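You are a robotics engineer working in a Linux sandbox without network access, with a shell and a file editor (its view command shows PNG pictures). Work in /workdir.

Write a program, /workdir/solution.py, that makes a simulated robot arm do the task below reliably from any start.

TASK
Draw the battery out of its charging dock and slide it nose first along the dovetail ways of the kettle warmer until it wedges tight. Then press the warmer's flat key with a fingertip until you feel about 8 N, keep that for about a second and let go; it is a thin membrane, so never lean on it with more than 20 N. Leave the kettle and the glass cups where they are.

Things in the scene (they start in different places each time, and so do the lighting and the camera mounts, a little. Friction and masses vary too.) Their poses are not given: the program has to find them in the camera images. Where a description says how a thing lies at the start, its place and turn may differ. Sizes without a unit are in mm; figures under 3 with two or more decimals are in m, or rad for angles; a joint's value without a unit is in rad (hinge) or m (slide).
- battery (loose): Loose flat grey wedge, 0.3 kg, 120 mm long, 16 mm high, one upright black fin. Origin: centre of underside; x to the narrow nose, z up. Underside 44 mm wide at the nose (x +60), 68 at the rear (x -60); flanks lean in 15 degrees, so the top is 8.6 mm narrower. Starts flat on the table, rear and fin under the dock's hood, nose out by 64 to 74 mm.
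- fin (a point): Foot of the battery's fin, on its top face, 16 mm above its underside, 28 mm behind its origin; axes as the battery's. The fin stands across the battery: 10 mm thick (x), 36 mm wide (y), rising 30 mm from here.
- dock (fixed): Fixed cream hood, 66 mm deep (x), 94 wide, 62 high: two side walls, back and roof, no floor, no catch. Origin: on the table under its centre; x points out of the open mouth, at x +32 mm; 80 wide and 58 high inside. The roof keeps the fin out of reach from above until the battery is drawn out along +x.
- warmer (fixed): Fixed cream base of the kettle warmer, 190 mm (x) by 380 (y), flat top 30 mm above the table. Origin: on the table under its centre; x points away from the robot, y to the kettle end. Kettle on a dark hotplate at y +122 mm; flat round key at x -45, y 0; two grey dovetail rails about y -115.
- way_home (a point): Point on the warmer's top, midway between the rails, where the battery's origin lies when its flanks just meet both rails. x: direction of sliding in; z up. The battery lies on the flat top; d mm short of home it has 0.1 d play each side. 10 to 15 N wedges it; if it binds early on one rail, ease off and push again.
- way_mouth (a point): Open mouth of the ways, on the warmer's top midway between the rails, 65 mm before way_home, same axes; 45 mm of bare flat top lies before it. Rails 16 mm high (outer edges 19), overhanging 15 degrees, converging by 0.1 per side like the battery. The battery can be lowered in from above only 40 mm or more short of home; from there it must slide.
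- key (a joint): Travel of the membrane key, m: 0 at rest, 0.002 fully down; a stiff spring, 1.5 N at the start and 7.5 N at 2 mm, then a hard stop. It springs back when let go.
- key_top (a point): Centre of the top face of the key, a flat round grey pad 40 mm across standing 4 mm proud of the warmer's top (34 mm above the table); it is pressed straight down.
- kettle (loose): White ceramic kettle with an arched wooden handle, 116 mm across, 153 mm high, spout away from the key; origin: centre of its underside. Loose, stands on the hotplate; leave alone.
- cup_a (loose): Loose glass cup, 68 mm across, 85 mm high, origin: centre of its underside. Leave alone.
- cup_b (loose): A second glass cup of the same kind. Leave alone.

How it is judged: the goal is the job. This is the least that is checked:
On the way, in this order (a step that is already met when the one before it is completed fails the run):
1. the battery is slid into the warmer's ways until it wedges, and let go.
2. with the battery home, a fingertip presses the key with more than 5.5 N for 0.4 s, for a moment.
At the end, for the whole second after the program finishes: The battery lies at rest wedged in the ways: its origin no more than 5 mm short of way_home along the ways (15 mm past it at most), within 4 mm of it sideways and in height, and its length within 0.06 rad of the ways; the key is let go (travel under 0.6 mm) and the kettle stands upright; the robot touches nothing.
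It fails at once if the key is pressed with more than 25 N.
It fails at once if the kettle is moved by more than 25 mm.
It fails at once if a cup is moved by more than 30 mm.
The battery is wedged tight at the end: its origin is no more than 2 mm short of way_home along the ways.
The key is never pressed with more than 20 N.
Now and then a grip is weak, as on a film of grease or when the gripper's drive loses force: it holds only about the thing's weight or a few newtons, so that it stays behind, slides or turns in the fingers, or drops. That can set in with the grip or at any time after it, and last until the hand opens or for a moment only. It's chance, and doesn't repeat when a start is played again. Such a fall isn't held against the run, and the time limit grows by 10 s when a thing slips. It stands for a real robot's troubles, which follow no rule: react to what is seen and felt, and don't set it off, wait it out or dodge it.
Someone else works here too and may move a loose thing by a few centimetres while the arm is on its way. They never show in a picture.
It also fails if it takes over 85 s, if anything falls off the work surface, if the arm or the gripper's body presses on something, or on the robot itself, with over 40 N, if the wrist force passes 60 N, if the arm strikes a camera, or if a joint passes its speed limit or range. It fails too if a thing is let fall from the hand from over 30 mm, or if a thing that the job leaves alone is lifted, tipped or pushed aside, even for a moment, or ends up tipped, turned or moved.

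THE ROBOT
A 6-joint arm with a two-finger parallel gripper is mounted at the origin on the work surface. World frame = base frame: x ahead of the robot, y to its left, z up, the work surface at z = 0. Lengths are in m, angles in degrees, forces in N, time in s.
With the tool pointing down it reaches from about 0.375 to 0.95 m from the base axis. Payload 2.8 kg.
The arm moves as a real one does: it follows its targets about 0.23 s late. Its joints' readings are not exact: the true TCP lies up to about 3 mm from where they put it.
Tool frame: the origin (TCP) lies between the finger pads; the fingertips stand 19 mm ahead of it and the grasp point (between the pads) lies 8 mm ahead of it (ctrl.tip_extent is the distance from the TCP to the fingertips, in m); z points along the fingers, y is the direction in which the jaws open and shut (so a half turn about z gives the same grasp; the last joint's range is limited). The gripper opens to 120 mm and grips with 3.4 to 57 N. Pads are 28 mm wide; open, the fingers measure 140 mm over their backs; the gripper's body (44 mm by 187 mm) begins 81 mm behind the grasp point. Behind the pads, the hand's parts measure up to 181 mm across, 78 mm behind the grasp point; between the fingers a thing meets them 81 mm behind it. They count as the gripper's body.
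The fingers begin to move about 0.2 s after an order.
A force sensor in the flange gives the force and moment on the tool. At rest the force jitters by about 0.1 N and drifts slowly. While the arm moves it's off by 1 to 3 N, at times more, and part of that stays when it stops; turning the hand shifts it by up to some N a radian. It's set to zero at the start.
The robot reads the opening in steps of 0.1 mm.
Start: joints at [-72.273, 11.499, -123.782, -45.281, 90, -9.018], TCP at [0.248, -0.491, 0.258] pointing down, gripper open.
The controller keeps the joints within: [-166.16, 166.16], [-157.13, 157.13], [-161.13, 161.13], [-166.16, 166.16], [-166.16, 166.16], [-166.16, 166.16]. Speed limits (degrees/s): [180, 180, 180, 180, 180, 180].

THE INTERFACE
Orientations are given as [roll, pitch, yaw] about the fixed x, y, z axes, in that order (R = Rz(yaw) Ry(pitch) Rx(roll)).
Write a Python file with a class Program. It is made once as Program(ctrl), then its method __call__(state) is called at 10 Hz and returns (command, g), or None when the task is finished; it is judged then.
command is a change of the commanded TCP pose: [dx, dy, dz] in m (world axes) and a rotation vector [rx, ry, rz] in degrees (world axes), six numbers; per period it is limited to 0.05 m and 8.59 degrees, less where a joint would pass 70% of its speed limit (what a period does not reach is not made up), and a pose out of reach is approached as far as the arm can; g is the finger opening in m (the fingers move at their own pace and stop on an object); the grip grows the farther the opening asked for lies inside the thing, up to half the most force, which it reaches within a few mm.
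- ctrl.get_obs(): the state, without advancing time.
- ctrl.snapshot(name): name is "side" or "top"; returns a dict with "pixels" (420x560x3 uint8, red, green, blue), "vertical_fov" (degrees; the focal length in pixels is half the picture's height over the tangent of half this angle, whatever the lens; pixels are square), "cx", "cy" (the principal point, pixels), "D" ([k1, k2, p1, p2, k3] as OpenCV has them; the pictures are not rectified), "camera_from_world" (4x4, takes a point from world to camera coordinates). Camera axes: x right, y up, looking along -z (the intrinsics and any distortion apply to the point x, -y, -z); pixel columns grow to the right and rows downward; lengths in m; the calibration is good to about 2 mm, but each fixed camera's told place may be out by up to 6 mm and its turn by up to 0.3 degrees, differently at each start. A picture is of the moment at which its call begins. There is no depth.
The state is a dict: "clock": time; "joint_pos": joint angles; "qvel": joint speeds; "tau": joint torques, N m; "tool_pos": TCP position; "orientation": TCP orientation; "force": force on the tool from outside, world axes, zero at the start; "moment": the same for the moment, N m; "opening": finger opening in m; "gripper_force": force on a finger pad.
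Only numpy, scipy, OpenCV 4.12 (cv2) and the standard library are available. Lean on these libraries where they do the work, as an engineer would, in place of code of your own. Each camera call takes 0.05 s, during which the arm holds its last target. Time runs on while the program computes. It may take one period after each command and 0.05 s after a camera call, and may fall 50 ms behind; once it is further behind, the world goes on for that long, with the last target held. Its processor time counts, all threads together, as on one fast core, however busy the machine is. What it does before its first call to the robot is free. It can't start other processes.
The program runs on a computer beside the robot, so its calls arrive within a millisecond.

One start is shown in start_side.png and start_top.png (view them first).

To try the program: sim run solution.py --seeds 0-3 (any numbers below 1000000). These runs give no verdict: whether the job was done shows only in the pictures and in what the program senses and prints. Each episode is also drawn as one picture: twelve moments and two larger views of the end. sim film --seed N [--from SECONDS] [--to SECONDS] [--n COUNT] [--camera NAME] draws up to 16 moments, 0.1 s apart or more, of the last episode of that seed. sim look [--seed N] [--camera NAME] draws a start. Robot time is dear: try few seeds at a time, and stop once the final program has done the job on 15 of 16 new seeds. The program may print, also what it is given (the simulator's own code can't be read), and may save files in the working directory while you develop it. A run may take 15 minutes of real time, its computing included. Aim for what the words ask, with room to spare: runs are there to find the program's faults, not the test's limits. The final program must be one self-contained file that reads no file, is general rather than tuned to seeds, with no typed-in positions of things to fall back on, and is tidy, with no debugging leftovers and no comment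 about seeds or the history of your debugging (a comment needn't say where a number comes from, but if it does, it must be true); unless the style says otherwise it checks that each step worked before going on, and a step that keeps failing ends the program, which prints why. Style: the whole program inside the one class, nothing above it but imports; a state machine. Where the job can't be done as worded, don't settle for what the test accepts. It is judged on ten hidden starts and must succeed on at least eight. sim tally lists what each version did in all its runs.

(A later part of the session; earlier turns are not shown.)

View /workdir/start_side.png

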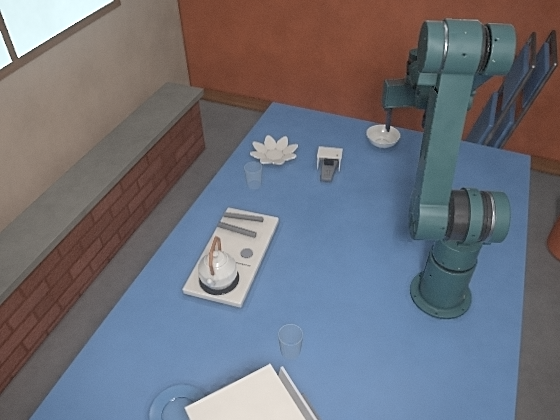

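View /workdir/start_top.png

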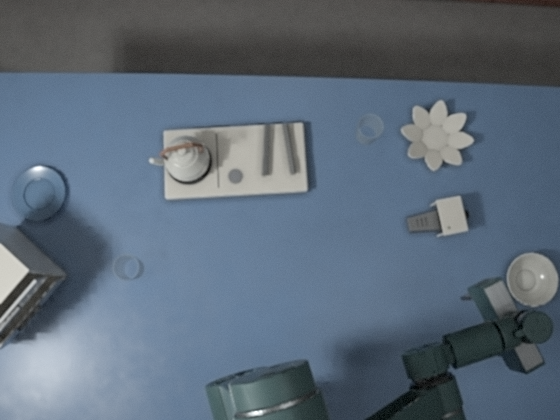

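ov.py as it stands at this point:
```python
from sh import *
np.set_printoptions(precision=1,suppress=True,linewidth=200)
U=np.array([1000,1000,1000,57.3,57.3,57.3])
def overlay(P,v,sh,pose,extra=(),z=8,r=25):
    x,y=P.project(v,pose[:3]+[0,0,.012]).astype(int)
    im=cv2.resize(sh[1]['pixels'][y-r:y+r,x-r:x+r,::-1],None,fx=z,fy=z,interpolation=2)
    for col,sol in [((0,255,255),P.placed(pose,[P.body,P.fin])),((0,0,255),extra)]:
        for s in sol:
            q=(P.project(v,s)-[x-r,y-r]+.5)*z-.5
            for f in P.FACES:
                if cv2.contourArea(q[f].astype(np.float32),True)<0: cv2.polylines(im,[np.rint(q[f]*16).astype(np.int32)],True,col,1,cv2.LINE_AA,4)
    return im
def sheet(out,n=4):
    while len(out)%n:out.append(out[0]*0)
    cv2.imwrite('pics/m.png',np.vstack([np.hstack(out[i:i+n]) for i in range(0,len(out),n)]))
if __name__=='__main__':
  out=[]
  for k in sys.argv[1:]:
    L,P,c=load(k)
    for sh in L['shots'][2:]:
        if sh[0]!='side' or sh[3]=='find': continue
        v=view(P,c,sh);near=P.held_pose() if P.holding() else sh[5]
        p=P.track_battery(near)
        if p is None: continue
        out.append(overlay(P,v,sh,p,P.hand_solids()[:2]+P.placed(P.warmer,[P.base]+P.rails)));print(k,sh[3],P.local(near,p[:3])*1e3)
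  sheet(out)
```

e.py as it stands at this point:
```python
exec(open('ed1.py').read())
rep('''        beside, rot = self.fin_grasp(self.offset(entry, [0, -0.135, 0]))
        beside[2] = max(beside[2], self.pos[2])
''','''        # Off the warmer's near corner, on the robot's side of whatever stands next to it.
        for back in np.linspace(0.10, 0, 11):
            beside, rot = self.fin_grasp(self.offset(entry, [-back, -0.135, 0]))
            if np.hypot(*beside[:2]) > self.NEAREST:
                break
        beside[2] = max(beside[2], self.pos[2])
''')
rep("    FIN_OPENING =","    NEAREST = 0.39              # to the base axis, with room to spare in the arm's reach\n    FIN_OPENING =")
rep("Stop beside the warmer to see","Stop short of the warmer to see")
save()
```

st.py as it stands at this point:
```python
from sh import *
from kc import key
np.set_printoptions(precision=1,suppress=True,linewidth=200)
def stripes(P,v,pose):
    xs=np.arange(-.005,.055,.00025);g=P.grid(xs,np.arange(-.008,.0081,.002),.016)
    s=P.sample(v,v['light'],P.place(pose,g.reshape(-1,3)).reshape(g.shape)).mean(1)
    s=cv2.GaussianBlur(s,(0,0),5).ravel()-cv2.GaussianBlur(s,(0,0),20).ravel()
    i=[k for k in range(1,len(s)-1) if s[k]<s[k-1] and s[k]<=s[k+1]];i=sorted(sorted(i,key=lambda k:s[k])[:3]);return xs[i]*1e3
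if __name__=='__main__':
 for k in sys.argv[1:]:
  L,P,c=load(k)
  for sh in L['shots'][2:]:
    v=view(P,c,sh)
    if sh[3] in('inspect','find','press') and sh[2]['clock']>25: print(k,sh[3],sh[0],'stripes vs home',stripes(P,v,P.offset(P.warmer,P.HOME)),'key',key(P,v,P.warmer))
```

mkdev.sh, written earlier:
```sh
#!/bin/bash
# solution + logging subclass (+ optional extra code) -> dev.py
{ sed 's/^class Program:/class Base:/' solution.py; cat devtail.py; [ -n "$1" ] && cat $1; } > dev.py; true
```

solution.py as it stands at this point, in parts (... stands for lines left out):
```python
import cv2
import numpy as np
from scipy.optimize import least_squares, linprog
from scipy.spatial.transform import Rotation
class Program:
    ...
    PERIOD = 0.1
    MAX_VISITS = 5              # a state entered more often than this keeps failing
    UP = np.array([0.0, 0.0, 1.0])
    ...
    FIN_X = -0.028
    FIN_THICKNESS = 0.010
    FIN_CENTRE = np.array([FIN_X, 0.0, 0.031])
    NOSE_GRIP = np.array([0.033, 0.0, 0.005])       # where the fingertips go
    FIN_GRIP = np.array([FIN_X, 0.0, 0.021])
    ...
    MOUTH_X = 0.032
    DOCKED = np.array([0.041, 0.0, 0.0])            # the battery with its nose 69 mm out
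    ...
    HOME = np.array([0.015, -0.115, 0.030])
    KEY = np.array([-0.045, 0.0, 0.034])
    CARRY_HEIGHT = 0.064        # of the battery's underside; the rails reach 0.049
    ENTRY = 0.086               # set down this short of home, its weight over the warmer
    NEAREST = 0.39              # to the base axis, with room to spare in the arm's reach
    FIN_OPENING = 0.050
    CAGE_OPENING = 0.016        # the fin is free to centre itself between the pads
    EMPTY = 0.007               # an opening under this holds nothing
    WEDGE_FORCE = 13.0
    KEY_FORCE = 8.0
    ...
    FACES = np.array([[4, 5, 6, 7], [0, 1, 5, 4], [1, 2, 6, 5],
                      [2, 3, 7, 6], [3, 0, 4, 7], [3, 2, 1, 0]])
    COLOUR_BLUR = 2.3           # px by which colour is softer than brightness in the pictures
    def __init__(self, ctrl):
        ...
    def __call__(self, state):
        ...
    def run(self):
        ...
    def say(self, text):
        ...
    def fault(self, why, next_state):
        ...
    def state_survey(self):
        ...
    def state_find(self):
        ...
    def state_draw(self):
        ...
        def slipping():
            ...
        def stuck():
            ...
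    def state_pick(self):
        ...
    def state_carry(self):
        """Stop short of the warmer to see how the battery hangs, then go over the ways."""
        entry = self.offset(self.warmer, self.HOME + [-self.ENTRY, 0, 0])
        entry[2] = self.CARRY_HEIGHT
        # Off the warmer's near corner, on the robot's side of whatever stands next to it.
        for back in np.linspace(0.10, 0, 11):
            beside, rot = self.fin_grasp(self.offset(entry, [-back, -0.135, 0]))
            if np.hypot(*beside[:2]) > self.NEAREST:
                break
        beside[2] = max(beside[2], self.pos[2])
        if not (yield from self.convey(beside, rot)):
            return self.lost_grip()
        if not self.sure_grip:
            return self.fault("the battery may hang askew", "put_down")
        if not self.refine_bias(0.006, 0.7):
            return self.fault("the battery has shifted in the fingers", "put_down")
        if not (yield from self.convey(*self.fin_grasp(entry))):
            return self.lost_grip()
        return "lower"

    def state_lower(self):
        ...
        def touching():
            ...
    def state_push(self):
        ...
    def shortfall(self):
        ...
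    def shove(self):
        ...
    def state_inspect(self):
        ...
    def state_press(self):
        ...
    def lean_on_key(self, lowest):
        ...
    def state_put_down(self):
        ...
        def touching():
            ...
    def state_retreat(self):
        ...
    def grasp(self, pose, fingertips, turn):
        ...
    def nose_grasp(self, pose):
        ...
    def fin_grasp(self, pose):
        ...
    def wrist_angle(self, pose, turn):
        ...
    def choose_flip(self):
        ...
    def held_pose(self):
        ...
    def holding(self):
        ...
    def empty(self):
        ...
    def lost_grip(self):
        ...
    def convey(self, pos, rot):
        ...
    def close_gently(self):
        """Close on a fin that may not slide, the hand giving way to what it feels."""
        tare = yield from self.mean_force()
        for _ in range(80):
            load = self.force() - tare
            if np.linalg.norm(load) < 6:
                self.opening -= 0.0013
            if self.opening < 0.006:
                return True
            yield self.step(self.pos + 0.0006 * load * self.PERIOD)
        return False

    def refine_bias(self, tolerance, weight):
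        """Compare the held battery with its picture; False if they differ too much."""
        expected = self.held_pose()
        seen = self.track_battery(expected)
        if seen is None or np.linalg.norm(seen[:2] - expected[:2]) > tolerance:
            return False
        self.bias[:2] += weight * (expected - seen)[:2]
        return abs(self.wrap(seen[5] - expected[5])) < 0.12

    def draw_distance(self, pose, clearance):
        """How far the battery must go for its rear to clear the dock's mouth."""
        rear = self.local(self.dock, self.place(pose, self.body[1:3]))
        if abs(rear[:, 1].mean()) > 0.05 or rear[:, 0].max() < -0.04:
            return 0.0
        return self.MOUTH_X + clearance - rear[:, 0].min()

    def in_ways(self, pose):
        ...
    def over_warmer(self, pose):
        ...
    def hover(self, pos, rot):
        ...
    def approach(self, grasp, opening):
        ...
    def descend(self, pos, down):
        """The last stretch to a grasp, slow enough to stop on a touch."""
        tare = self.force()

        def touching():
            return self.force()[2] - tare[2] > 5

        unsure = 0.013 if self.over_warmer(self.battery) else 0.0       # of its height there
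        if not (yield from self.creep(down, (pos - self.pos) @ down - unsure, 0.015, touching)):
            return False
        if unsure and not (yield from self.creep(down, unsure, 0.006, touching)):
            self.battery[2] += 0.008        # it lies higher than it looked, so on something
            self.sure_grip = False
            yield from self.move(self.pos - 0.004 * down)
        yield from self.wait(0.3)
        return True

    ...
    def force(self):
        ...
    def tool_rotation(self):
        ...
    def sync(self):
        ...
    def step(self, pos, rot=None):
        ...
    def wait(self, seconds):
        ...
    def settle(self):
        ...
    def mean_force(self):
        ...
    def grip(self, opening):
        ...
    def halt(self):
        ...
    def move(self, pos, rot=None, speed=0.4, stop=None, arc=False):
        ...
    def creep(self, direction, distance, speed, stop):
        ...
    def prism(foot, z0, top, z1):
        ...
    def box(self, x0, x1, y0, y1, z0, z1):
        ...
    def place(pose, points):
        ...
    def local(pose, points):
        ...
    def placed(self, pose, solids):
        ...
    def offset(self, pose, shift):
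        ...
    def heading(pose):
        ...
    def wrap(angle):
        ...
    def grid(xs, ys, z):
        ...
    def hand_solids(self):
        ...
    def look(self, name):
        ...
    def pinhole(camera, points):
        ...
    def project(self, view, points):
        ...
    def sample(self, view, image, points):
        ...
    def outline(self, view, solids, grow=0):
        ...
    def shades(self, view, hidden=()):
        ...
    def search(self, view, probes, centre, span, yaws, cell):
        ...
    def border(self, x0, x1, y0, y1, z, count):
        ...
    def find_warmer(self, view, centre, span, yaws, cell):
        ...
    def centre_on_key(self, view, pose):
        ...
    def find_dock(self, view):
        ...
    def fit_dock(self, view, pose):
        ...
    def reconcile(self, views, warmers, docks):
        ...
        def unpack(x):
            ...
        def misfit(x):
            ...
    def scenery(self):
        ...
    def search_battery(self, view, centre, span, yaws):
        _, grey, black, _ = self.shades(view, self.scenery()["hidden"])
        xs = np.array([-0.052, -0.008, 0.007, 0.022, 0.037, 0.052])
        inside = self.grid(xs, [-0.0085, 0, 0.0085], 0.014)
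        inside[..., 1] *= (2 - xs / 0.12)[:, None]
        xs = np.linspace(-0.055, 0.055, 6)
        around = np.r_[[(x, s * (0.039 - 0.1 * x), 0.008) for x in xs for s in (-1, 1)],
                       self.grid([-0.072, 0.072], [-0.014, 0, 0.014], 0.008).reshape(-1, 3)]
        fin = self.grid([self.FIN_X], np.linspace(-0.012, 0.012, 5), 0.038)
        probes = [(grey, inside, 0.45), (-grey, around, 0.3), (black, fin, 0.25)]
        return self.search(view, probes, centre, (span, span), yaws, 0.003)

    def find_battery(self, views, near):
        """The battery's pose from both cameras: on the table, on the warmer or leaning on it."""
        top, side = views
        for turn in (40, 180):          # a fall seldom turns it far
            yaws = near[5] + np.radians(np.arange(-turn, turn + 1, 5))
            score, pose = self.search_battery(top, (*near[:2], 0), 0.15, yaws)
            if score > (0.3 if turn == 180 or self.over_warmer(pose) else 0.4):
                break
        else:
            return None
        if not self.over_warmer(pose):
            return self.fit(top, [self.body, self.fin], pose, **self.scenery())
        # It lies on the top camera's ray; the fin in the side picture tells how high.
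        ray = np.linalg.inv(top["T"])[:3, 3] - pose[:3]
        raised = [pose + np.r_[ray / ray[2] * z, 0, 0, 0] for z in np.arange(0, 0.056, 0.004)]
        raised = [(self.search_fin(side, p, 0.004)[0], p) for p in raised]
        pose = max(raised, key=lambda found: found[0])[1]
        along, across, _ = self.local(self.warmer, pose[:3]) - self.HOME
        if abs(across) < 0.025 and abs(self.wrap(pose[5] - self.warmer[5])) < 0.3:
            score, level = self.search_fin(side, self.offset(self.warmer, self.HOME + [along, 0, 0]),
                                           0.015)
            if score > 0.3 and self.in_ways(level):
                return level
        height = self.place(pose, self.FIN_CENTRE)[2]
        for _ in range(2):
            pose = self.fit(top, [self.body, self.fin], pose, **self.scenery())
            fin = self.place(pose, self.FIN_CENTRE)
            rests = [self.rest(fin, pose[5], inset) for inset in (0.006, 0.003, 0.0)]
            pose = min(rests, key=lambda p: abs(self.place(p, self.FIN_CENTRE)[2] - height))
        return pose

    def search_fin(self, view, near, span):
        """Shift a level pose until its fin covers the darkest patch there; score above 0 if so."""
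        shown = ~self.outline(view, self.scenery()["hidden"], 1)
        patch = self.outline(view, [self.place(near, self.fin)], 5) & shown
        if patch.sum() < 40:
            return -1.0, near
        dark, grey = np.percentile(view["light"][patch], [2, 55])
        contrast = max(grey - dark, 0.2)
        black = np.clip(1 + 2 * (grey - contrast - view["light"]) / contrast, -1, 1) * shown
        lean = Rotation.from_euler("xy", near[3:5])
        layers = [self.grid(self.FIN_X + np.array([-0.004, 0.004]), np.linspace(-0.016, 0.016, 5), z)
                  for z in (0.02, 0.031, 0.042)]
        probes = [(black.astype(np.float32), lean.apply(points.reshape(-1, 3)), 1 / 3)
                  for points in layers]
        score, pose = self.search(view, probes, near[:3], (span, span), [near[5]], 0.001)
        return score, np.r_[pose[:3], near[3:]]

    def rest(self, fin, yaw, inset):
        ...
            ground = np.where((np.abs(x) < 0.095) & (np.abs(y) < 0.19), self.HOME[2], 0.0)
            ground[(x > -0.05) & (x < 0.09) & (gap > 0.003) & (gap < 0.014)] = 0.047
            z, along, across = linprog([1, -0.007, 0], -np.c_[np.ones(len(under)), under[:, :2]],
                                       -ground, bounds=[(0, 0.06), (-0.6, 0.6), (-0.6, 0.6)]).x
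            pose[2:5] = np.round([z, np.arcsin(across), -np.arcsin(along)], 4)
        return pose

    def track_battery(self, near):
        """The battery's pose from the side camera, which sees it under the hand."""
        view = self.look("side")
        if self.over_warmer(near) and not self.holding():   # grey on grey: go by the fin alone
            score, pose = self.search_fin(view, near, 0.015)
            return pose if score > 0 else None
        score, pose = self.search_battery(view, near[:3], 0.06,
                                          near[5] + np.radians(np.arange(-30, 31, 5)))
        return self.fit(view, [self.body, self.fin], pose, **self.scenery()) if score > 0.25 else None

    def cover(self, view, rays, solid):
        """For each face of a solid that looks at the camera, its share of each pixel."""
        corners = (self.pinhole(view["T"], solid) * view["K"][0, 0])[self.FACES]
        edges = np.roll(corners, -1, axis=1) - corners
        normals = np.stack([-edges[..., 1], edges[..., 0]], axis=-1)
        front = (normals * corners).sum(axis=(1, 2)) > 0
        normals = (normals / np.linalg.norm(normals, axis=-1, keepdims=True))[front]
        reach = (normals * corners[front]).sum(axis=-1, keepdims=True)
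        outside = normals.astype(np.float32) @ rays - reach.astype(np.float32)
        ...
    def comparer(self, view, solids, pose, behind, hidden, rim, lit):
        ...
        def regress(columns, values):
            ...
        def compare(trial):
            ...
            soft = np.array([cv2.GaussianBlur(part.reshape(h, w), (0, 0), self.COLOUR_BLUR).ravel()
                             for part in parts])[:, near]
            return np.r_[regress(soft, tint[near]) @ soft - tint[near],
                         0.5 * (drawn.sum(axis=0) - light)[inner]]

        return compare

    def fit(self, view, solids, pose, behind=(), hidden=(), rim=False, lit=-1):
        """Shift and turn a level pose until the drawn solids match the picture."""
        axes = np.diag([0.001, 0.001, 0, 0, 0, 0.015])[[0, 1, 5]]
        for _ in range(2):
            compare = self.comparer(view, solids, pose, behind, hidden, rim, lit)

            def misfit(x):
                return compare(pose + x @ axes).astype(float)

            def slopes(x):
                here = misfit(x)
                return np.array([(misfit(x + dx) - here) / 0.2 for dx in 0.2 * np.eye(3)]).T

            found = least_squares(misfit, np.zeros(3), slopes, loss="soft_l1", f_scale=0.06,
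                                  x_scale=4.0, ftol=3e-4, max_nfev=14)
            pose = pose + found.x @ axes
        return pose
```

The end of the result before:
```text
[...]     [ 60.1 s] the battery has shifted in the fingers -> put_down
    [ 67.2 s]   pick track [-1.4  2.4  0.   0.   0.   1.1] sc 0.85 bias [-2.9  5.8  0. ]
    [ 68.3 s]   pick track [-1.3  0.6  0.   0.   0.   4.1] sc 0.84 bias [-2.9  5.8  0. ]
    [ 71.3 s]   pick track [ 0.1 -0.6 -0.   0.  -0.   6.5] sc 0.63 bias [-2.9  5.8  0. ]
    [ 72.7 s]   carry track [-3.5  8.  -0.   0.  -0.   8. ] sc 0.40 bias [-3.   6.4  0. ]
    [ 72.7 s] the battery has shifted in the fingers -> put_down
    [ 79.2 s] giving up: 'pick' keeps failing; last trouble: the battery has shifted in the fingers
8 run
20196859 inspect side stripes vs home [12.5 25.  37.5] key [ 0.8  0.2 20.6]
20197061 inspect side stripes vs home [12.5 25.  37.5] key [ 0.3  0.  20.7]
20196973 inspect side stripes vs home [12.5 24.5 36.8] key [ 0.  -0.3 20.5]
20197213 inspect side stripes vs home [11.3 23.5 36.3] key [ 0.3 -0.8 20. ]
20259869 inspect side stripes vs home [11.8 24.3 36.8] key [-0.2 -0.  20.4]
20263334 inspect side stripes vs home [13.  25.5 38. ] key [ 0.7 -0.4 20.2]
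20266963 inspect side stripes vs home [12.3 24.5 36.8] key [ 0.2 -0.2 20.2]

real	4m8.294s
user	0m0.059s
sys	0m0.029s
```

```bash
cd /workdir; cat > ov2.py <<'E'
from ov import *
out=[]
for a in sys.argv[1:]:
    k,t=a.split(':');L,P,c=load(k)
    for sh in L['shots']:
        if abs(sh[2]['clock']-float(t))<.3 and sh[0]=='side':
            v=view(P,c,sh);e=P.held_pose() if P.holding() else sh[5];p=P.track_battery(e);print(a,P.local(e,p[:3])*1e3,(p[5]-e[5])*57.3)
            out.append(overlay(P,v,sh,p,P.placed(e,[P.body]),z=6,r=33))
            x,y=P.project(v,p[:3]+[0,0,.012]).astype(int);out.append(cv2.cvtColor(cv2.resize(np.clip(60+150*v['tint'][y-33:y+33,x-33:x+33],0,255).astype(np.uint8),None,fx=6,fy=6),cv2.COLOR_GRAY2BGR))
sheet(out)
E
python3 ov2.py 20268316:22 20268316:33.2 20268316:34.6 20268316:18.4 20196859:21.9 20259869:30.5
```

View /workdir/pics/m.png

```text
20268316:22 [-0.7  6.8 -0. ] 9.202816774509593
20268316:33.2 [ 3.2 -2.   0. ] 7.150687304677443
20268316:34.6 [-3.4  8.  -0. ] 6.940644969611261
20268316:18.4 [-2.5  1.9 -0. ] 0.4773768018168281
20196859:21.9 [-1.5 -5.1  0. ] 2.1770603176743464
20259869:30.5 [-1.1 -4.5  0. ] 1.5434671320558377
```

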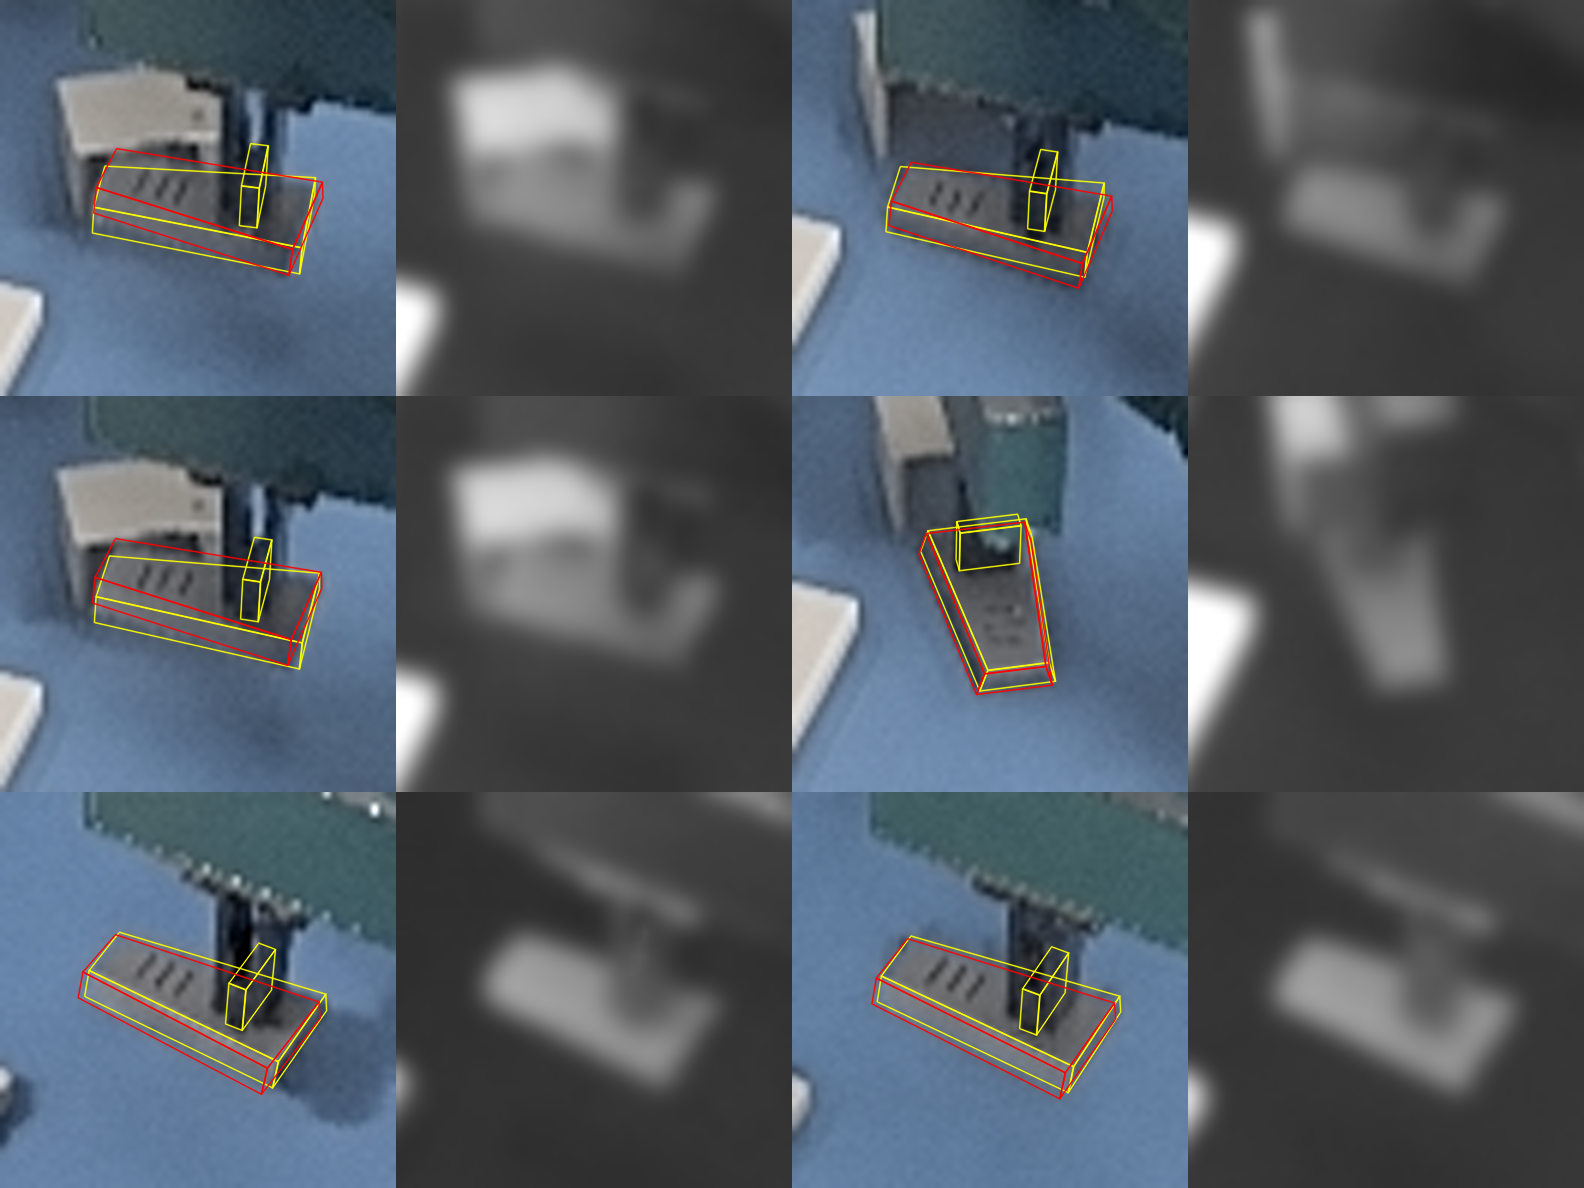

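```bash
cd /workdir; cat > e.py <<'E'
exec(open('ed1.py').read())
method('scenery','''
    def obstructions(self):
        """What may hide the battery in a picture; the dock comes first."""
        return [self.place(self.dock, self.hood), self.place(self.warmer, self.kettle),
                *self.hand_solids()]

    def fit_battery(self, view, pose, turn=True):
        behind, hidden = self.placed(self.warmer, [self.base] + self.rails), self.obstructions()
        lens = np.linalg.inv(view["T"])[:2, 3]
        nearer = np.linalg.norm(pose[:2] - lens) < np.linalg.norm(self.dock[:2] - lens)
        if nearer and self.draw_distance(pose, 0.0) <= 0:
            behind.insert(0, hidden.pop(0))
        return self.fit(view, [self.body, self.fin], pose, behind, hidden, turn=turn)
''')
s=s.replace('self.scenery()["hidden"]','self.obstructions()')
s=s.replace('self.fit(top, [self.body, self.fin], pose, **self.scenery())','self.fit_battery(top, pose)')
method('track_battery','''
    def track_battery(self, near):
        """The battery's pose from the side camera, which sees it under the hand."""
        view = self.look("side")
        if self.holding():              # the pads fix its turn and nearly its place
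            score, pose = self.search_battery(view, near[:3], 0.024, [near[5]])
            return self.fit_battery(view, pose, turn=False) if score > 0.2 else None
        if self.over_warmer(near):      # grey on grey: go by the fin alone
            score, pose = self.search_fin(view, near, 0.015)
            return pose if score > 0 else None
        score, pose = self.search_battery(view, near[:3], 0.06,
                                          near[5] + np.radians(np.arange(-30, 31, 5)))
        return self.fit_battery(view, pose) if score > 0.25 else None
''')
rep("rim=False, lit=-1):","rim=False, lit=-1, turn=True):")
rep("[[0, 1, 5]]\n","[[0, 1, 5] if turn else [0, 1]]\n")
rep("0.2 * np.eye(3)","0.2 * np.eye(len(x))");rep("least_squares(misfit, np.zeros(3), slopes,","least_squares(misfit, np.zeros(len(axes)), slopes,")
rep("        return abs(self.wrap(seen[5] - expected[5])) < 0.12\n","        return True\n")
rep('''        if not self.refine_bias(0.006, 0.7):
''','''        # A misfit that outlasts a fresh grip is the picture's; the touch in the ways will tell.
        if not self.refine_bias(0.007, 0.7) and "put_down" not in self.visits:
''')
save()
E
python3 e.py; cat > hv.py <<'E'
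from ov import *
for k in sys.argv[1:]:
    L,P,c=load(k);r=[]
    for sh in L['shots'][2:]:
        v=view(P,c,sh)
        if sh[0]!='side' or sh[3] in('find','inspect'): continue
        e=P.held_pose() if P.holding() else sh[5];p=P.track_battery(e)
        if sh[3]!='draw': r.append(sh[3][0]+('H' if P.holding() else '')+str(np.r_[P.local(e,p[:3])[:2]*1e3,(p[5]-e[5])*57.3]))
    print(k,*r[:9])
E
OMP_NUM_THREADS=1 python3 hv.py $(grep -o 'logs/[0-9]*' o1 | cut -d/ -f2)
```

```text
20196859 p[-1.9 -0.9  1.1] p[-3.6 -0.7  0.3] pH[-1.7 -1.4  0. ] cH[-1.6 -4.7  0. ]
20197061 p[-1.2  0.1 -0.9] p[-2.2 -0.  -1.2] pH[ 1.3 -0.3  0. ] cH[-0.2 -2.3  0. ]
20196973 p[-0.6  0.2  0.4] p[-1.   0.1  1. ] pH[-3.2  0.5  0. ] cH[ 1.6 -1.2  0. ]
20197213 p[-2.2  0.1 -1.9] p[-3.6 -0.  -2. ] pH[1.8 1.3 0. ] cH[ 0.1 -2.7  0. ]
20259869 p[-0.1  0.2 -0.8] p[-1.7  0.  -0.5] pH[-5.9 -0.   0. ] cH[-1.1 -4.3  0. ]
20263334 p[-1.4  0.2  0.3] p[-2.1  0.3  0.3] pH[-0.6  0.9  0. ] cH[2.3 0.7 0. ]
20266963 p[-0.9  0.  -0.8] p[-1.4 -0.1 -0.9] pH[-3.6 -1.   0. ] cH[-0.2 -2.8  0. ]
20268316 p[-1.1  0.1  0.5] p[-3.1  0.2  0.8] pH[-3.   1.9  0. ] cH[2.4 3.9 0. ] p[1.8 1.1 1.6] p[ 1.8 -0.1  3.2] pH[ 2.8 -0.5  0. ] cH[-0.1  5.4  0. ] p[-0.9  2.2  1.3]
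```

```bash
cd /workdir; cat > e.py <<'E'
exec(open('ed1.py').read())
rep('''        # A misfit that outlasts a fresh grip is the picture's; the touch in the ways will tell.
        if not self.refine_bias(0.007, 0.7) and "put_down" not in self.visits:
''','''        tolerance, weight = (0.010, 0.0) if self.dock_in_backdrop() else (0.007, 0.7)
        # A misfit that outlasts a fresh grip is the picture's; the touch in the ways will tell.
        if not self.refine_bias(tolerance, weight) and "put_down" not in self.visits:
''')
rep('''    def draw_distance(''','''    def dock_in_backdrop(self):
        """Whether the side camera sees the held battery against the dock, which blurs its edge."""
        view = self.look("side")
        battery = self.outline(view, [self.place(self.held_pose(), self.body)], 2)
        return (battery & self.outline(view, [self.place(self.dock, self.hood)])).any()

    def draw_distance(''')
save()
E
python3 e.py; ./mkdev.sh; time sim run dev.py --seeds 207-210 > o1; grep -v "draw track\|drawn\|  find\|printed" o1; python3 st.py $(grep -o 'logs/[0-9]*' o1 | cut -d/ -f2) | grep inspect; sed -n '/# -* motion/,$p' solution.py
```

```text
seed 207: ran (71.72 s, 0.17 s of it while the program computed)
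  peaks (forces smoothed over 0.04 s; joint_speed as a share of its limit): {'wrist_N': 43.24, 'joint_speed': 0.42}
    /workdir/logs/20581848.pk
    [ 10.3 s] the battery slipped or stuck on its way out -> draw
    [ 11.5 s] the battery has moved; following it
    [ 23.7 s]   pick track [-1.5  0.2  0.   0.   0.   0.1] sc 0.83 bias [0.1 0.1 0. ]
    [ 24.6 s]   pick track [-4.1  0.3  0.   0.   0.   0. ] sc 0.71 bias [0.1 0.1 0. ]
    [ 27.8 s]   pick track [-3.3  2.3  0.   0.1 -0.   0. ] sc 0.60 bias [0.1 0.1 0. ]
    [ 31.4 s]   carry track [ 2.2  5.7  0.  -0.  -0.   0. ] sc 0.36 bias [0.3 4.1 0. ]
    [ 34.8 s] the battery came down on a rail -> carry
    [ 36.5 s] the battery may hang askew -> put_down
    [ 43.4 s]   pick track [1.4 2.4 0.  0.  0.  1.2] sc 0.87 bias [0.3 4.1 0. ]
    [ 44.5 s]   pick track [1.5 0.9 0.  0.  0.  3.1] sc 0.85 bias [0.3 4.1 0. ]
    [ 47.6 s]   pick track [2.5 1.9 0.  0.  0.  0. ] sc 0.56 bias [0.3 4.1 0. ]
    [ 49.2 s]   carry track [-0.4  3.6  0.   0.   0.   0. ] sc 0.35 bias [-2.2  2.2  0. ]
    [ 52.7 s] the battery came down on a rail -> carry
    [ 54.4 s] the battery may hang askew -> put_down
    [ 61.4 s]   pick track [-0.7  0.4  0.   0.   0.   1.9] sc 0.84 bias [-2.2  2.2  0. ]
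    [ 62.4 s]   pick track [-0.5 -1.   0.   0.   0.   3.2] sc 0.85 bias [-2.2  2.2  0. ]
    [ 65.6 s]   pick track [0.  0.4 0.  0.  0.  0. ] sc 0.58 bias [-2.2  2.2  0. ]
    [ 66.9 s]   carry track [-0.4  3.5  0.   0.   0.   0. ] sc 0.38 bias [-2.2  1.7  0. ]
    [ 70.4 s] the battery came down on a rail -> carry
    [ 70.4 s] giving up: 'carry' keeps failing; last trouble: the battery came down on a rail
seed 208: ran (52.2 s, 0.15 s of it while the program computed)
  peaks (forces smoothed over 0.04 s; joint_speed as a share of its limit): {'wrist_N': 17.32, 'joint_speed': 0.42}
    /workdir/logs/20581842.pk
    [ 14.1 s]   pick track [-0.9 -0.1  0.   0.   0.   0.9] sc 0.83 bias [-0.7 -0.6  0. ]
    [ 15.1 s]   pick track [-1.3  0.1  0.   0.   0.   0.8] sc 0.73 bias [-0.7 -0.6  0. ]
    [ 18.2 s]   pick track [-4.7  1.3 -0.  -0.   0.   0. ] sc 0.63 bias [-0.7 -0.6  0. ]
    [ 22.1 s]   carry track [-0.3  0.3 -0.  -0.  -0.1  0. ] sc 0.40 bias [-2.7  3.9  0. ]
    [ 27.4 s] battery set down in the ways
    [ 36.6 s]   shove 14.4023890327093 short -0.86 off [ 3.9 -0.5  2.7]
    [ 40.8 s]   shove 14.481736424660223 short -0.85 off [7.5 0.6 3.8]
    [ 42.0 s] battery wedged with 14.5 N
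    [ 42.5 s]   inspect track [0. 1. 0. 0. 0. 0.] sc 0.50 bias [-2.7  3.9  0. ]
    [ 50.9 s] key pressed with 8.3 N and let go; done
seed 209: ran (51.36 s, 0.21 s of it while the program computed)
  peaks (forces smoothed over 0.04 s; joint_speed as a share of its limit): {'wrist_N': 19.76, 'joint_speed': 0.49}
    /workdir/logs/20581855.pk
    [ 13.9 s]   pick track [0.9 0.3 0.  0.  0.  0. ] sc 0.81 bias [4. 2. 0.]
    [ 14.8 s]   pick track [ 0.1  0.7  0.   0.   0.  -0.1] sc 0.64 bias [4. 2. 0.]
    [ 18.0 s]   pick track [-9.9  1.9  0.  -0.   0.   0. ] sc 0.59 bias [4. 2. 0.]
    [ 21.8 s]   carry track [ 4.1  4.  -0.   0.   0.   0. ] sc 0.65 bias [ 1.2 11.7  0. ]
    [ 27.1 s] battery set down in the ways
    [ 36.3 s]   shove 14.732156973193701 short -1.37 off [ 4.4 -2.7  2.4]
    [ 40.1 s]   shove 14.37040665332845 short -1.35 off [ 8.  -2.7  3. ]
    [ 41.3 s] battery wedged with 14.4 N
    [ 42.0 s]   inspect track [-4.3  1.2  0.   0.   0.   0. ] sc 0.68 bias [-2.1  9.5  0. ]
    [ 50.1 s] key pressed with 7.7 N and let go; done
seed 210: ran (66.33 s, 0.23 s of it while the program computed)
  peaks (forces smoothed over 0.04 s; joint_speed as a share of its limit): {'wrist_N': 18.53, 'joint_speed': 0.5}
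    /workdir/logs/20581837.pk
    [ 13.6 s]   pick track [-1.8 -0.1  0.   0.   0.  -1.5] sc 0.77 bias [-3.9  0.8  0. ]
    [ 14.5 s]   pick track [-2.2 -0.3  0.   0.   0.  -1.2] sc 0.68 bias [-3.9  0.8  0. ]
    [ 17.7 s]   pick track [-8.9 -0.8 -0.  -0.  -0.   0. ] sc 0.60 bias [-3.9  0.8  0. ]
    [ 20.8 s]   carry track [-1.5  4.9  0.   0.1 -0.   0. ] sc 0.71 bias [-2.8  9.7  0. ]
    [ 21.7 s] the battery slipped out of the fingers -> retreat
    [ 28.5 s]   pick track [ 0.1 -2.3  0.   0.   0.   1.8] sc 0.80 bias [-1.6  6.3  0. ]
    [ 29.9 s]   pick track [ 0.7 -3.3  0.   0.   0.   3. ] sc 0.78 bias [-1.6  6.3  0. ]
    [ 33.0 s]   pick track [ 0.8 -2.3 -0.   0.  -0.   0. ] sc 0.66 bias [-1.6  6.3  0. ]
    [ 34.6 s]   carry track [ 0.  -0.   0.  -0.  -0.1  0. ] sc 0.68 bias [-2.7  8.4  0. ]
    [ 40.0 s] battery set down in the ways
    [ 50.4 s]   shove 13.126237801810449 short -0.76 off [ 3.8 -1.7 -0.5]
    [ 54.8 s]   shove 14.253496556375167 short -0.73 off [ 7.4 -1.7 -0.1]
    [ 56.0 s] battery wedged with 14.3 N
    [ 56.7 s]   inspect track [0. 0. 0. 0. 0. 0.] sc 0.66 bias [-2.7  8.5  0. ]
    [ 65.0 s] key pressed with 8.2 N and let go; done
4 run
20581842 inspect side stripes vs home [13.5 25.8 38.3] key [ 0.3 -0.6 20.4]
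20581855 inspect side stripes vs home [12.  24.8 37.3] key [-0.4 -0.1 20. ]
20581837 inspect side stripes vs home [12.5 25.  37.3] key [ 0.1  0.2 20.9]
    # ------------------------------------------------------------------ motion

    def force(self):
        return np.array(self.obs["force"])

    def tool_rotation(self):
        return Rotation.from_euler("xyz", self.obs["orientation"], degrees=True)

    def sync(self):
        """Take the measured pose for the commanded one."""
        self.pos, self.rot = np.array(self.obs["tool_pos"]), self.tool_rotation()

    def step(self, pos, rot=None):
        rot = self.rot if rot is None else rot
        command = np.r_[pos - self.pos, (rot * self.rot.inv()).as_rotvec(degrees=True)]
        self.pos, self.rot = pos, rot
        return command

    def wait(self, seconds):
        for _ in range(round(seconds / self.PERIOD)):
            yield np.zeros(6)

    def settle(self):
        """Wait for the arm to stop, and note any motion that it has not made."""
        yield from self.wait(0.4)
        for _ in range(12):
            before = np.array(self.obs["tool_pos"])
            yield np.zeros(6)
            if np.linalg.norm(self.obs["tool_pos"] - before) < 0.0003:
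                break
        if (np.linalg.norm(self.obs["tool_pos"] - self.pos) > 0.004
                or (self.tool_rotation() * self.rot.inv()).magnitude() > 0.012):
            self.sync()

    def mean_force(self):
        readings = []
        for _ in range(3):
            yield np.zeros(6)
            readings.append(self.force())
        return np.mean(readings, axis=0)

    def grip(self, opening):
        self.opening = opening
        yield from self.wait(0.7)

    def halt(self):
        """Call back the part of the motion that the lagging arm has not made yet."""
        yield self.step(np.array(self.obs["tool_pos"]))

    def move(self, pos, rot=None, speed=0.4, stop=None, arc=False):
        """Smooth move, straight or in an arc about the base; False if stop() ended it."""
        start, start_rot = self.pos, self.rot
        turn = np.zeros(3) if rot is None else (rot * start_rot.inv()).as_rotvec()
        if abs(turn[2]) > 1:        # go the way round that the last joint's range allows
            swing = self.wrap(np.arctan2(pos[1], pos[0]) - np.arctan2(start[1], start[0]))
            if abs(np.radians(self.obs["joint_pos"][5]) + swing - turn[2]) > np.pi:
                turn *= 1 - 2 * np.pi / np.linalg.norm(turn)
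        distance = np.linalg.norm(pos - start)
        duration = max(np.pi / 2 * distance / speed, 2.2 * np.sqrt(distance),
                       np.pi / 2 * np.linalg.norm(turn) / np.radians(78), self.PERIOD)
        count = int(np.ceil(duration / self.PERIOD))
        radii = np.hypot(*start[:2]), np.hypot(*pos[:2])
        for share in 0.5 - 0.5 * np.cos(np.pi * np.arange(1, count + 1) / count):
            point = start + share * (pos - start)
            if arc:
                point[:2] *= np.interp(share, (0, 1), radii) / np.hypot(*point[:2])
            yield self.step(point, Rotation.from_rotvec(share * turn) * start_rot)
            if stop and stop():
                yield from self.halt()
                return False
        return True

    def creep(self, direction, distance, speed, stop):
        """Move at an even speed; False if stop() ended it."""
        count = max(1, int(np.ceil(distance / speed / self.PERIOD)))
        for _ in range(count):
            yield self.step(self.pos + direction * distance / count)
            if stop():
                yield from self.halt()
                return False
        return True

    # ---------------------------------------------------------------- geometry

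    @staticmethod
    def prism(foot, z0, top, z1):
        """A solid's eight corners, in m, from two anticlockwise outlines in mm."""
        return np.array([(*p, z0) for p in foot] + [(*p, z1) for p in top]) / 1000

    def box(self, x0, x1, y0, y1, z0, z1):
        outline = [(x1, y1), (x0, y1), (x0, y0), (x1, y0)]
        return self.prism(outline, z0, outline, z1)

    @staticmethod
    def place(pose, points):
        return Rotation.from_euler("xyz", pose[3:]).apply(points) + pose[:3]

    @staticmethod
    def local(pose, points):
        return Rotation.from_euler("xyz", pose[3:]).inv().apply(points - pose[:3])

    def placed(self, pose, solids):
        return [self.place(pose, solid) for solid in solids]

    def offset(self, pose, shift):
        return np.r_[self.place(pose, shift), pose[3:]]

    @staticmethod
    def heading(pose):
        return np.array([np.cos(pose[5]), np.sin(pose[5]), 0.0])

    @staticmethod
    def wrap(angle):
        return (angle + np.pi) % (2 * np.pi) - np.pi

    @staticmethod
    def grid(xs, ys, z):
        """Points on a level plane, shaped (len(xs), len(ys), 3)."""
        return np.stack(np.broadcast_arrays(np.array(xs)[:, None], np.array(ys), z), axis=-1)

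    def hand_solids(self):
        """The fingers and the gripper's body, where the cameras see them."""
        gap = self.obs["opening"] * 500
        solids = [self.box(-14, 14, gap, gap + 11, -75, 19),
                  self.box(-14, 14, -gap - 11, -gap, -75, 19),
                  self.box(-24, 24, -95, 95, -150, -72)]
        pose = np.r_[self.obs["tool_pos"] - self.bias, np.radians(self.obs["orientation"])]
        return self.placed(pose, solids)

    # ------------------------------------------------------------------ vision

    def look(self, name):
        """A picture as brightness and tint. The tint is 0 on the table, lit or in shadow."""
        shot = self.ctrl.snapshot(name)
        rgb = shot["pixels"].astype(np.float32)
        focal = len(rgb) / 2 / np.tan(np.radians(shot["vertical_fov"]) / 2)
        view = {"name": name, "D": np.array(shot["D"], float),
                "K": np.array([[focal, 0, shot["cx"]], [0, focal, shot["cy"]], [0, 0, 1]]),
                "T": self.mount[name] @ np.diag([1, -1, -1, 1]) @ shot["camera_from_world"]}
        reach = self.grid(np.arange(0.3, 0.85, 0.02), np.arange(-0.5, 0.5, 0.02), 0.0)
        table = np.median(self.sample(view, rgb, reach), axis=(0, 1))
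        grey = cv2.cvtColor(rgb, cv2.COLOR_RGB2GRAY)
        soft = rgb + (cv2.GaussianBlur(grey, (0, 0), self.COLOUR_BLUR) - grey)[..., None]
        tint = (soft[..., 0] - table[0] / table[2] * soft[..., 2]) / (table[2] - table[0])
        view["tint"] = cv2.GaussianBlur(tint, (0, 0), 0.7)
        view["light"] = cv2.GaussianBlur(grey, (0, 0), 0.7) / table.mean()
        return view

    @staticmethod
    def pinhole(camera, points):
        local = points @ camera[:3, :3].T + camera[:3, 3]
        return local[..., :2] / local[..., 2:]

    def project(self, view, points):
        k1, k2, p1, p2, k3 = view["D"]
        x, y = np.moveaxis(self.pinhole(view["T"], points), -1, 0)
        r2 = x * x + y * y
        radial = 1 + r2 * (k1 + r2 * (k2 + r2 * k3)) + 2 * (p1 * y + p2 * x)
        bent = np.stack([x * radial + p2 * r2, y * radial + p1 * r2], axis=-1)
        return (bent * view["K"][0, 0] + view["K"][:2, 2]).astype(np.float32)

    def sample(self, view, image, points):
        return cv2.remap(image, self.project(view, points), None, cv2.INTER_LINEAR)

    def outline(self, view, solids, grow=0):
        """Mask of the solids in the picture, grown (or shrunk) by some pixels."""
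        mask = np.zeros(view["tint"].shape, np.uint8)
        for solid in solids:
            corners = np.rint(self.project(view, solid)).astype(np.int32)
            cv2.fillConvexPoly(mask, cv2.convexHull(corners), 1)
        disc = cv2.getStructuringElement(cv2.MORPH_ELLIPSE, (2 * abs(grow) + 1,) * 2)
        return (cv2.dilate if grow > 0 else cv2.erode)(mask, disc) > 0

    def shades(self, view, hidden=()):
        """How cream, grey, black and table-like each pixel is: -1 to 1, 0 where hidden."""
        tint = view["tint"] / self.white[view["name"]]
        cream = np.clip((tint - 0.68) / 0.1, -1, 1)
        table = np.clip((0.22 - tint) / 0.1, -1, 1)
        black = np.clip((0.6 - view["light"]) / 0.3, -1, 1)
        shown = ~self.outline(view, hidden)
        return cream * shown, -np.maximum(cream, table) * shown, black * shown, table * shown

    def search(self, view, probes, centre, span, yaws, cell):
        """Best level pose for probes (picture, points of the thing at one height, weight)."""
        margin = int(max(np.abs(points).max() for _, points, _ in probes) * 1.5 / cell) + 1
        half = [int(s / cell) for s in span]
        xs, ys = (c + cell * np.arange(-n - margin, n + margin + 1) for c, n in zip(centre, half))
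        rows, cols = 2 * half[0] + 1, 2 * half[1] + 1
        layers = []
        for image, points, weight in probes:
            points = points.reshape(-1, 3)
            plane = self.sample(view, image, self.grid(xs, ys, centre[2] + points[:, 2].mean()))
            layers.append((plane * np.float32(weight / len(points)), points))
        best, pose = -np.inf, None
        for yaw in yaws:
            score = np.zeros((rows, cols), np.float32)
            turn = Rotation.from_euler("z", yaw)
            for plane, points in layers:
                for i, j in np.rint(turn.apply(points)[:, :2] / cell).astype(int) + margin:
                    score += plane[i:i + rows, j:j + cols]
            _, peak, _, (j, i) = cv2.minMaxLoc(score)
            if peak > best:
                best, pose = peak, np.array([xs[i + margin], ys[j + margin], centre[2], 0, 0, yaw])
        return best, pose

    def border(self, x0, x1, y0, y1, z, count):
        """Points along the four sides of a rectangle: +y, -y, -x, +x."""
        xs, ys = np.linspace(x0, x1, count), np.linspace(y0, y1, count)
        return np.concatenate([self.grid(xs, [y1, y0], z).swapaxes(0, 1),
                               self.grid([x0, x1], ys, z)])

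    def find_warmer(self, view, centre, span, yaws, cell):
        solid = np.clip((view["tint"] - 0.55) / 0.6, -1, 1)
        probes = [(solid, self.border(-0.089, 0.089, -0.184, 0.184, 0.026, 12), 0.5),
                  (-solid, self.border(-0.107, 0.107, -0.202, 0.202, 0.02, 12), 0.5)]
        score, pose = self.search(view, probes, centre, span, yaws, cell)
        return pose if score > 0.35 else None

    def centre_on_key(self, view, pose):
        """Shift the warmer's pose so that the key, its sharpest mark, fits the picture."""
        if pose is None:
            return None
        angles = np.radians(np.arange(0, 360, 6))
        spokes = np.c_[np.cos(angles), np.sin(angles), np.zeros(len(angles))]
        for reach in (0.012, 0.007, 0.004):
            radii = np.arange(0.02 - reach, 0.02 + reach, 0.0004)
            points = self.place(pose, self.KEY) - 0.001 * self.UP + spokes[:, None] * radii[:, None]
            shade = np.log(self.sample(view, view["light"], points) + 0.01)
            slope = np.gradient(cv2.blur(shade, (5, 1)), axis=1)
            sharp = slope.max(axis=1) > 0.5 * np.percentile(slope.max(axis=1), 70)
            rim = radii[slope.argmax(axis=1)]
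            x, y, radius = least_squares(lambda c: (spokes[:, :2] @ c[:2] + c[2] - rim)[sharp] * 2000,
                                         [0, 0, 0.02], loss="cauchy", x_scale=0.001).x
            pose = pose + [x, y, 0, 0, 0, 0]
        return pose if abs(radius - 0.02) < 0.003 else None

    def find_dock(self, view):
        cream, grey, _, table = self.shades(view, self.hand_solids())
        probes = [(cream, self.border(-0.026, 0.024, -0.039, 0.039, 0.062, 5), 0.35),
                  (table, self.border(-0.052, 0.02, -0.072, 0.072, 0.05, 5)[:3], 0.2),
                  (grey, self.grid([0.06, 0.075, 0.09], [-0.013, 0, 0.013], 0.014), 0.3),
                  (table, self.grid([0.07, 0.085, 0.1], [-0.042, 0.042], 0.008), 0.15)]
        score, pose = self.search(view, probes, (0.52, 0, 0), (0.32, 0.62),
                                  np.radians(np.arange(0, 360, 8)), 0.005)
        return pose if score > 0.6 else None

    def fit_dock(self, view, pose):
        battery = self.place(self.offset(pose, self.DOCKED), self.body)
        return self.fit(view, [self.hood], pose, behind=[battery], lit=2)

    def reconcile(self, views, warmers, docks):
        """Share out the cameras' disagreement as the likeliest errors of their mounts."""
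        marks = np.array([[self.place(w, self.KEY), self.place(d, 0.06 * self.UP)]
                          for w, d in zip(warmers, docks)])

        def unpack(x):
            mounts = np.array([np.eye(4)] * 2)
            mounts[:, :3, 3] = 0.003 * x[:6].reshape(2, 3)
            mounts[:, :3, :3] = Rotation.from_rotvec(0.002 * x[6:12].reshape(2, 3)).as_matrix()
            return mounts, np.c_[0.005 * x[12:].reshape(2, 2), np.zeros(2)]

        def misfit(x):
            mounts, shift = unpack(x)
            errors = [self.pinhole(m @ v["T"], marks[0] + shift) - self.pinhole(v["T"], seen)
                      for m, v, seen in zip(mounts, views, marks)]
            return np.r_[x[:12], np.ravel(errors / np.array([[0.0002], [0.0008]]))]

        mounts, shift = unpack(least_squares(misfit, np.zeros(16)).x)
        self.mount = {view["name"]: mount for view, mount in zip(views, mounts)}
        self.warmer = warmers[0] + np.r_[shift[0], 0, 0, 0]
        self.dock = docks[0] + np.r_[shift[1], 0, 0, 0]

    def obstructions(self):
        """What may hide the battery in a picture; the dock comes first."""
        return [self.place(self.dock, self.hood), self.place(self.warmer, self.kettle),
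                *self.hand_solids()]

    def fit_battery(self, view, pose, turn=True):
        behind, hidden = self.placed(self.warmer, [self.base] + self.rails), self.obstructions()
        lens = np.linalg.inv(view["T"])[:2, 3]
        nearer = np.linalg.norm(pose[:2] - lens) < np.linalg.norm(self.dock[:2] - lens)
        if nearer and self.draw_distance(pose, 0.0) <= 0:
            behind.insert(0, hidden.pop(0))
        return self.fit(view, [self.body, self.fin], pose, behind, hidden, turn=turn)

    def search_battery(self, view, centre, span, yaws):
        _, grey, black, _ = self.shades(view, self.obstructions())
        xs = np.array([-0.052, -0.008, 0.007, 0.022, 0.037, 0.052])
        inside = self.grid(xs, [-0.0085, 0, 0.0085], 0.014)
        inside[..., 1] *= (2 - xs / 0.12)[:, None]
        xs = np.linspace(-0.055, 0.055, 6)
        around = np.r_[[(x, s * (0.039 - 0.1 * x), 0.008) for x in xs for s in (-1, 1)],
                       self.grid([-0.072, 0.072], [-0.014, 0, 0.014], 0.008).reshape(-1, 3)]
        fin = self.grid([self.FIN_X], np.linspace(-0.012, 0.012, 5), 0.038)
        probes = [(grey, inside, 0.45), (-grey, around, 0.3), (black, fin, 0.25)]
        return self.search(view, probes, centre, (span, span), yaws, 0.003)

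    def find_battery(self, views, near):
        """The battery's pose from both cameras: on the table, on the warmer or leaning on it."""
        top, side = views
        for turn in (40, 180):          # a fall seldom turns it far
            yaws = near[5] + np.radians(np.arange(-turn, turn + 1, 5))
            score, pose = self.search_battery(top, (*near[:2], 0), 0.15, yaws)
            if score > (0.3 if turn == 180 or self.over_warmer(pose) else 0.4):
                break
        else:
            return None
        if not self.over_warmer(pose):
            return self.fit_battery(top, pose)
        # It lies on the top camera's ray; the fin in the side picture tells how high.
        ray = np.linalg.inv(top["T"])[:3, 3] - pose[:3]
        raised = [pose + np.r_[ray / ray[2] * z, 0, 0, 0] for z in np.arange(0, 0.056, 0.004)]
        raised = [(self.search_fin(side, p, 0.004)[0], p) for p in raised]
        pose = max(raised, key=lambda found: found[0])[1]
        along, across, _ = self.local(self.warmer, pose[:3]) - self.HOME
        if abs(across) < 0.025 and abs(self.wrap(pose[5] - self.warmer[5])) < 0.3:
            score, level = self.search_fin(side, self.offset(self.warmer, self.HOME + [along, 0, 0]),
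                                           0.015)
            if score > 0.3 and self.in_ways(level):
                return level
        height = self.place(pose, self.FIN_CENTRE)[2]
        for _ in range(2):
            pose = self.fit_battery(top, pose)
            fin = self.place(pose, self.FIN_CENTRE)
            rests = [self.rest(fin, pose[5], inset) for inset in (0.006, 0.003, 0.0)]
            pose = min(rests, key=lambda p: abs(self.place(p, self.FIN_CENTRE)[2] - height))
        return pose

    def search_fin(self, view, near, span):
        """Shift a level pose until its fin covers the darkest patch there; score above 0 if so."""
        shown = ~self.outline(view, self.obstructions(), 1)
        patch = self.outline(view, [self.place(near, self.fin)], 5) & shown
        if patch.sum() < 40:
            return -1.0, near
        dark, grey = np.percentile(view["light"][patch], [2, 55])
        contrast = max(grey - dark, 0.2)
        black = np.clip(1 + 2 * (grey - contrast - view["light"]) / contrast, -1, 1) * shown
        lean = Rotation.from_euler("xy", near[3:5])
        layers = [self.grid(self.FIN_X + np.array([-0.004, 0.004]), np.linspace(-0.016, 0.016, 5), z)
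                  for z in (0.02, 0.031, 0.042)]
        probes = [(black.astype(np.float32), lean.apply(points.reshape(-1, 3)), 1 / 3)
                  for points in layers]
        score, pose = self.search(view, probes, near[:3], (span, span), [near[5]], 0.001)
        return score, np.r_[pose[:3], near[3:]]

    def rest(self, fin, yaw, inset):
        """How the battery lies with its fin over a place: as low as what is under it allows."""
        under = self.grid(np.linspace(inset - 0.06, 0.06 - inset, 40), np.linspace(-1, 1, 13), 0.0)
        under[..., 1] *= 0.028 - 0.1 * under[..., 0] - inset
        under = under.reshape(-1, 3)
        pose = np.array([0, 0, 0, 0, 0, yaw])
        for _ in range(3):
            pose[:2] += (fin - self.place(pose, self.FIN_CENTRE))[:2]
            x, y, _ = self.local(self.warmer, self.place(pose, under)).T
            gap = np.abs(y - self.HOME[1]) - (0.0252 - 0.1 * x)
            ground = np.where((np.abs(x) < 0.095) & (np.abs(y) < 0.19), self.HOME[2], 0.0)
            ground[(x > -0.05) & (x < 0.09) & (gap > 0.003) & (gap < 0.014)] = 0.047
            z, along, across = linprog([1, -0.007, 0], -np.c_[np.ones(len(under)), under[:, :2]],
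                                       -ground, bounds=[(0, 0.06), (-0.6, 0.6), (-0.6, 0.6)]).x
            pose[2:5] = np.round([z, np.arcsin(across), -np.arcsin(along)], 4)
        return pose

    def track_battery(self, near):
        """The battery's pose from the side camera, which sees it under the hand."""
        view = self.look("side")
        if self.holding():              # the pads fix its turn and nearly its place
            score, pose = self.search_battery(view, near[:3], 0.024, [near[5]])
            return self.fit_battery(view, pose, turn=False) if score > 0.2 else None
        if self.over_warmer(near):      # grey on grey: go by the fin alone
            score, pose = self.search_fin(view, near, 0.015)
            return pose if score > 0 else None
        score, pose = self.search_battery(view, near[:3], 0.06,
                                          near[5] + np.radians(np.arange(-30, 31, 5)))
        return self.fit_battery(view, pose) if score > 0.25 else None

    def cover(self, view, rays, solid):
        """For each face of a solid that looks at the camera, its share of each pixel."""
        corners = (self.pinhole(view["T"], solid) * view["K"][0, 0])[self.FACES]
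        edges = np.roll(corners, -1, axis=1) - corners
        normals = np.stack([-edges[..., 1], edges[..., 0]], axis=-1)
        front = (normals * corners).sum(axis=(1, 2)) > 0
        normals = (normals / np.linalg.norm(normals, axis=-1, keepdims=True))[front]
        reach = (normals * corners[front]).sum(axis=-1, keepdims=True)
        outside = normals.astype(np.float32) @ rays - reach.astype(np.float32)
        return np.maximum(0, 1 - (0.5 + 0.5 * np.tanh(0.8 * outside)).sum(axis=1))

    def comparer(self, view, solids, pose, behind, hidden, rim, lit):
        """A function of the pose: the drawn scene less the picture, near the thing.

        Each face's brightness and each solid's tint are fitted to the picture. The outline
        is judged by tint, which shadows leave alone, and inner edges by brightness.
        """
        own = self.placed(pose, solids)
        x, y, w, h = cv2.boundingRect(self.outline(view, own, 10).astype(np.uint8))
        window = np.s_[y:y + h, x:x + w]
        pixels = np.mgrid[x:x + w, y:y + h].T.reshape(-1, 1, 2).astype(np.float32)
        rays = cv2.undistortPoints(pixels, view["K"], view["D"])[:, 0].T * np.float32(view["K"][0, 0])
        around = self.outline(view, own, 6)
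        if rim:
            around &= ~self.outline(view, own, -10)
        shown = around & ~self.outline(view, hidden, 1)
        around = around[window].ravel()
        near = shown[window].ravel()
        inner = (self.outline(view, own, lit) & shown)[window].ravel()
        tint, light = view["tint"][window].ravel(), view["light"][window].ravel()
        back, front = ([c for c in (self.cover(view, rays, s) for s in group) if c.sum() > 3]
                       for group in (behind, hidden))

        def regress(columns, values):
            gram = (columns @ columns.T).astype(float) + 0.01 * np.eye(len(columns))
            return np.linalg.solve(gram, columns @ values).astype(np.float32)

        def compare(trial):
            covers = [self.cover(view, rays, s) for s in self.placed(trial, solids)]
            if solids[-1] is self.fin:      # it is black all over
                covers[-1] = covers[-1].sum(axis=0, keepdims=True)
            covers = back + covers + front
            layers, clear = [], np.ones(w * h, np.float32)
            for cover in reversed(covers):
                layers.append(cover * clear)
                clear = clear * np.maximum(0, 1 - cover.sum(axis=0))
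            faces = np.vstack(layers + [clear])
            drawn = faces * regress(faces[:, around], light[around])[:, None]
            parts = np.add.reduceat(drawn, np.cumsum([0] + [len(layer) for layer in layers]))
            soft = np.array([cv2.GaussianBlur(part.reshape(h, w), (0, 0), self.COLOUR_BLUR).ravel()
                             for part in parts])[:, near]
            return np.r_[regress(soft, tint[near]) @ soft - tint[near],
                         0.5 * (drawn.sum(axis=0) - light)[inner]]

        return compare

    def fit(self, view, solids, pose, behind=(), hidden=(), rim=False, lit=-1, turn=True):
        """Shift and turn a level pose until the drawn solids match the picture."""
        axes = np.diag([0.001, 0.001, 0, 0, 0, 0.015])[[0, 1, 5] if turn else [0, 1]]
        for _ in range(2):
            compare = self.comparer(view, solids, pose, behind, hidden, rim, lit)

            def misfit(x):
                return compare(pose + x @ axes).astype(float)

            def slopes(x):
                here = misfit(x)
                return np.array([(misfit(x + dx) - here) / 0.2 for dx in 0.2 * np.eye(len(x))]).T

            found = least_squares(misfit, np.zeros(len(axes)), slopes, loss="soft_l1", f_scale=0.06,
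                                  x_scale=4.0, ftol=3e-4, max_nfev=14)
            pose = pose + found.x @ axes
        return pose

real	3m7.747s
user	0m0.043s
sys	0m0.041s
```

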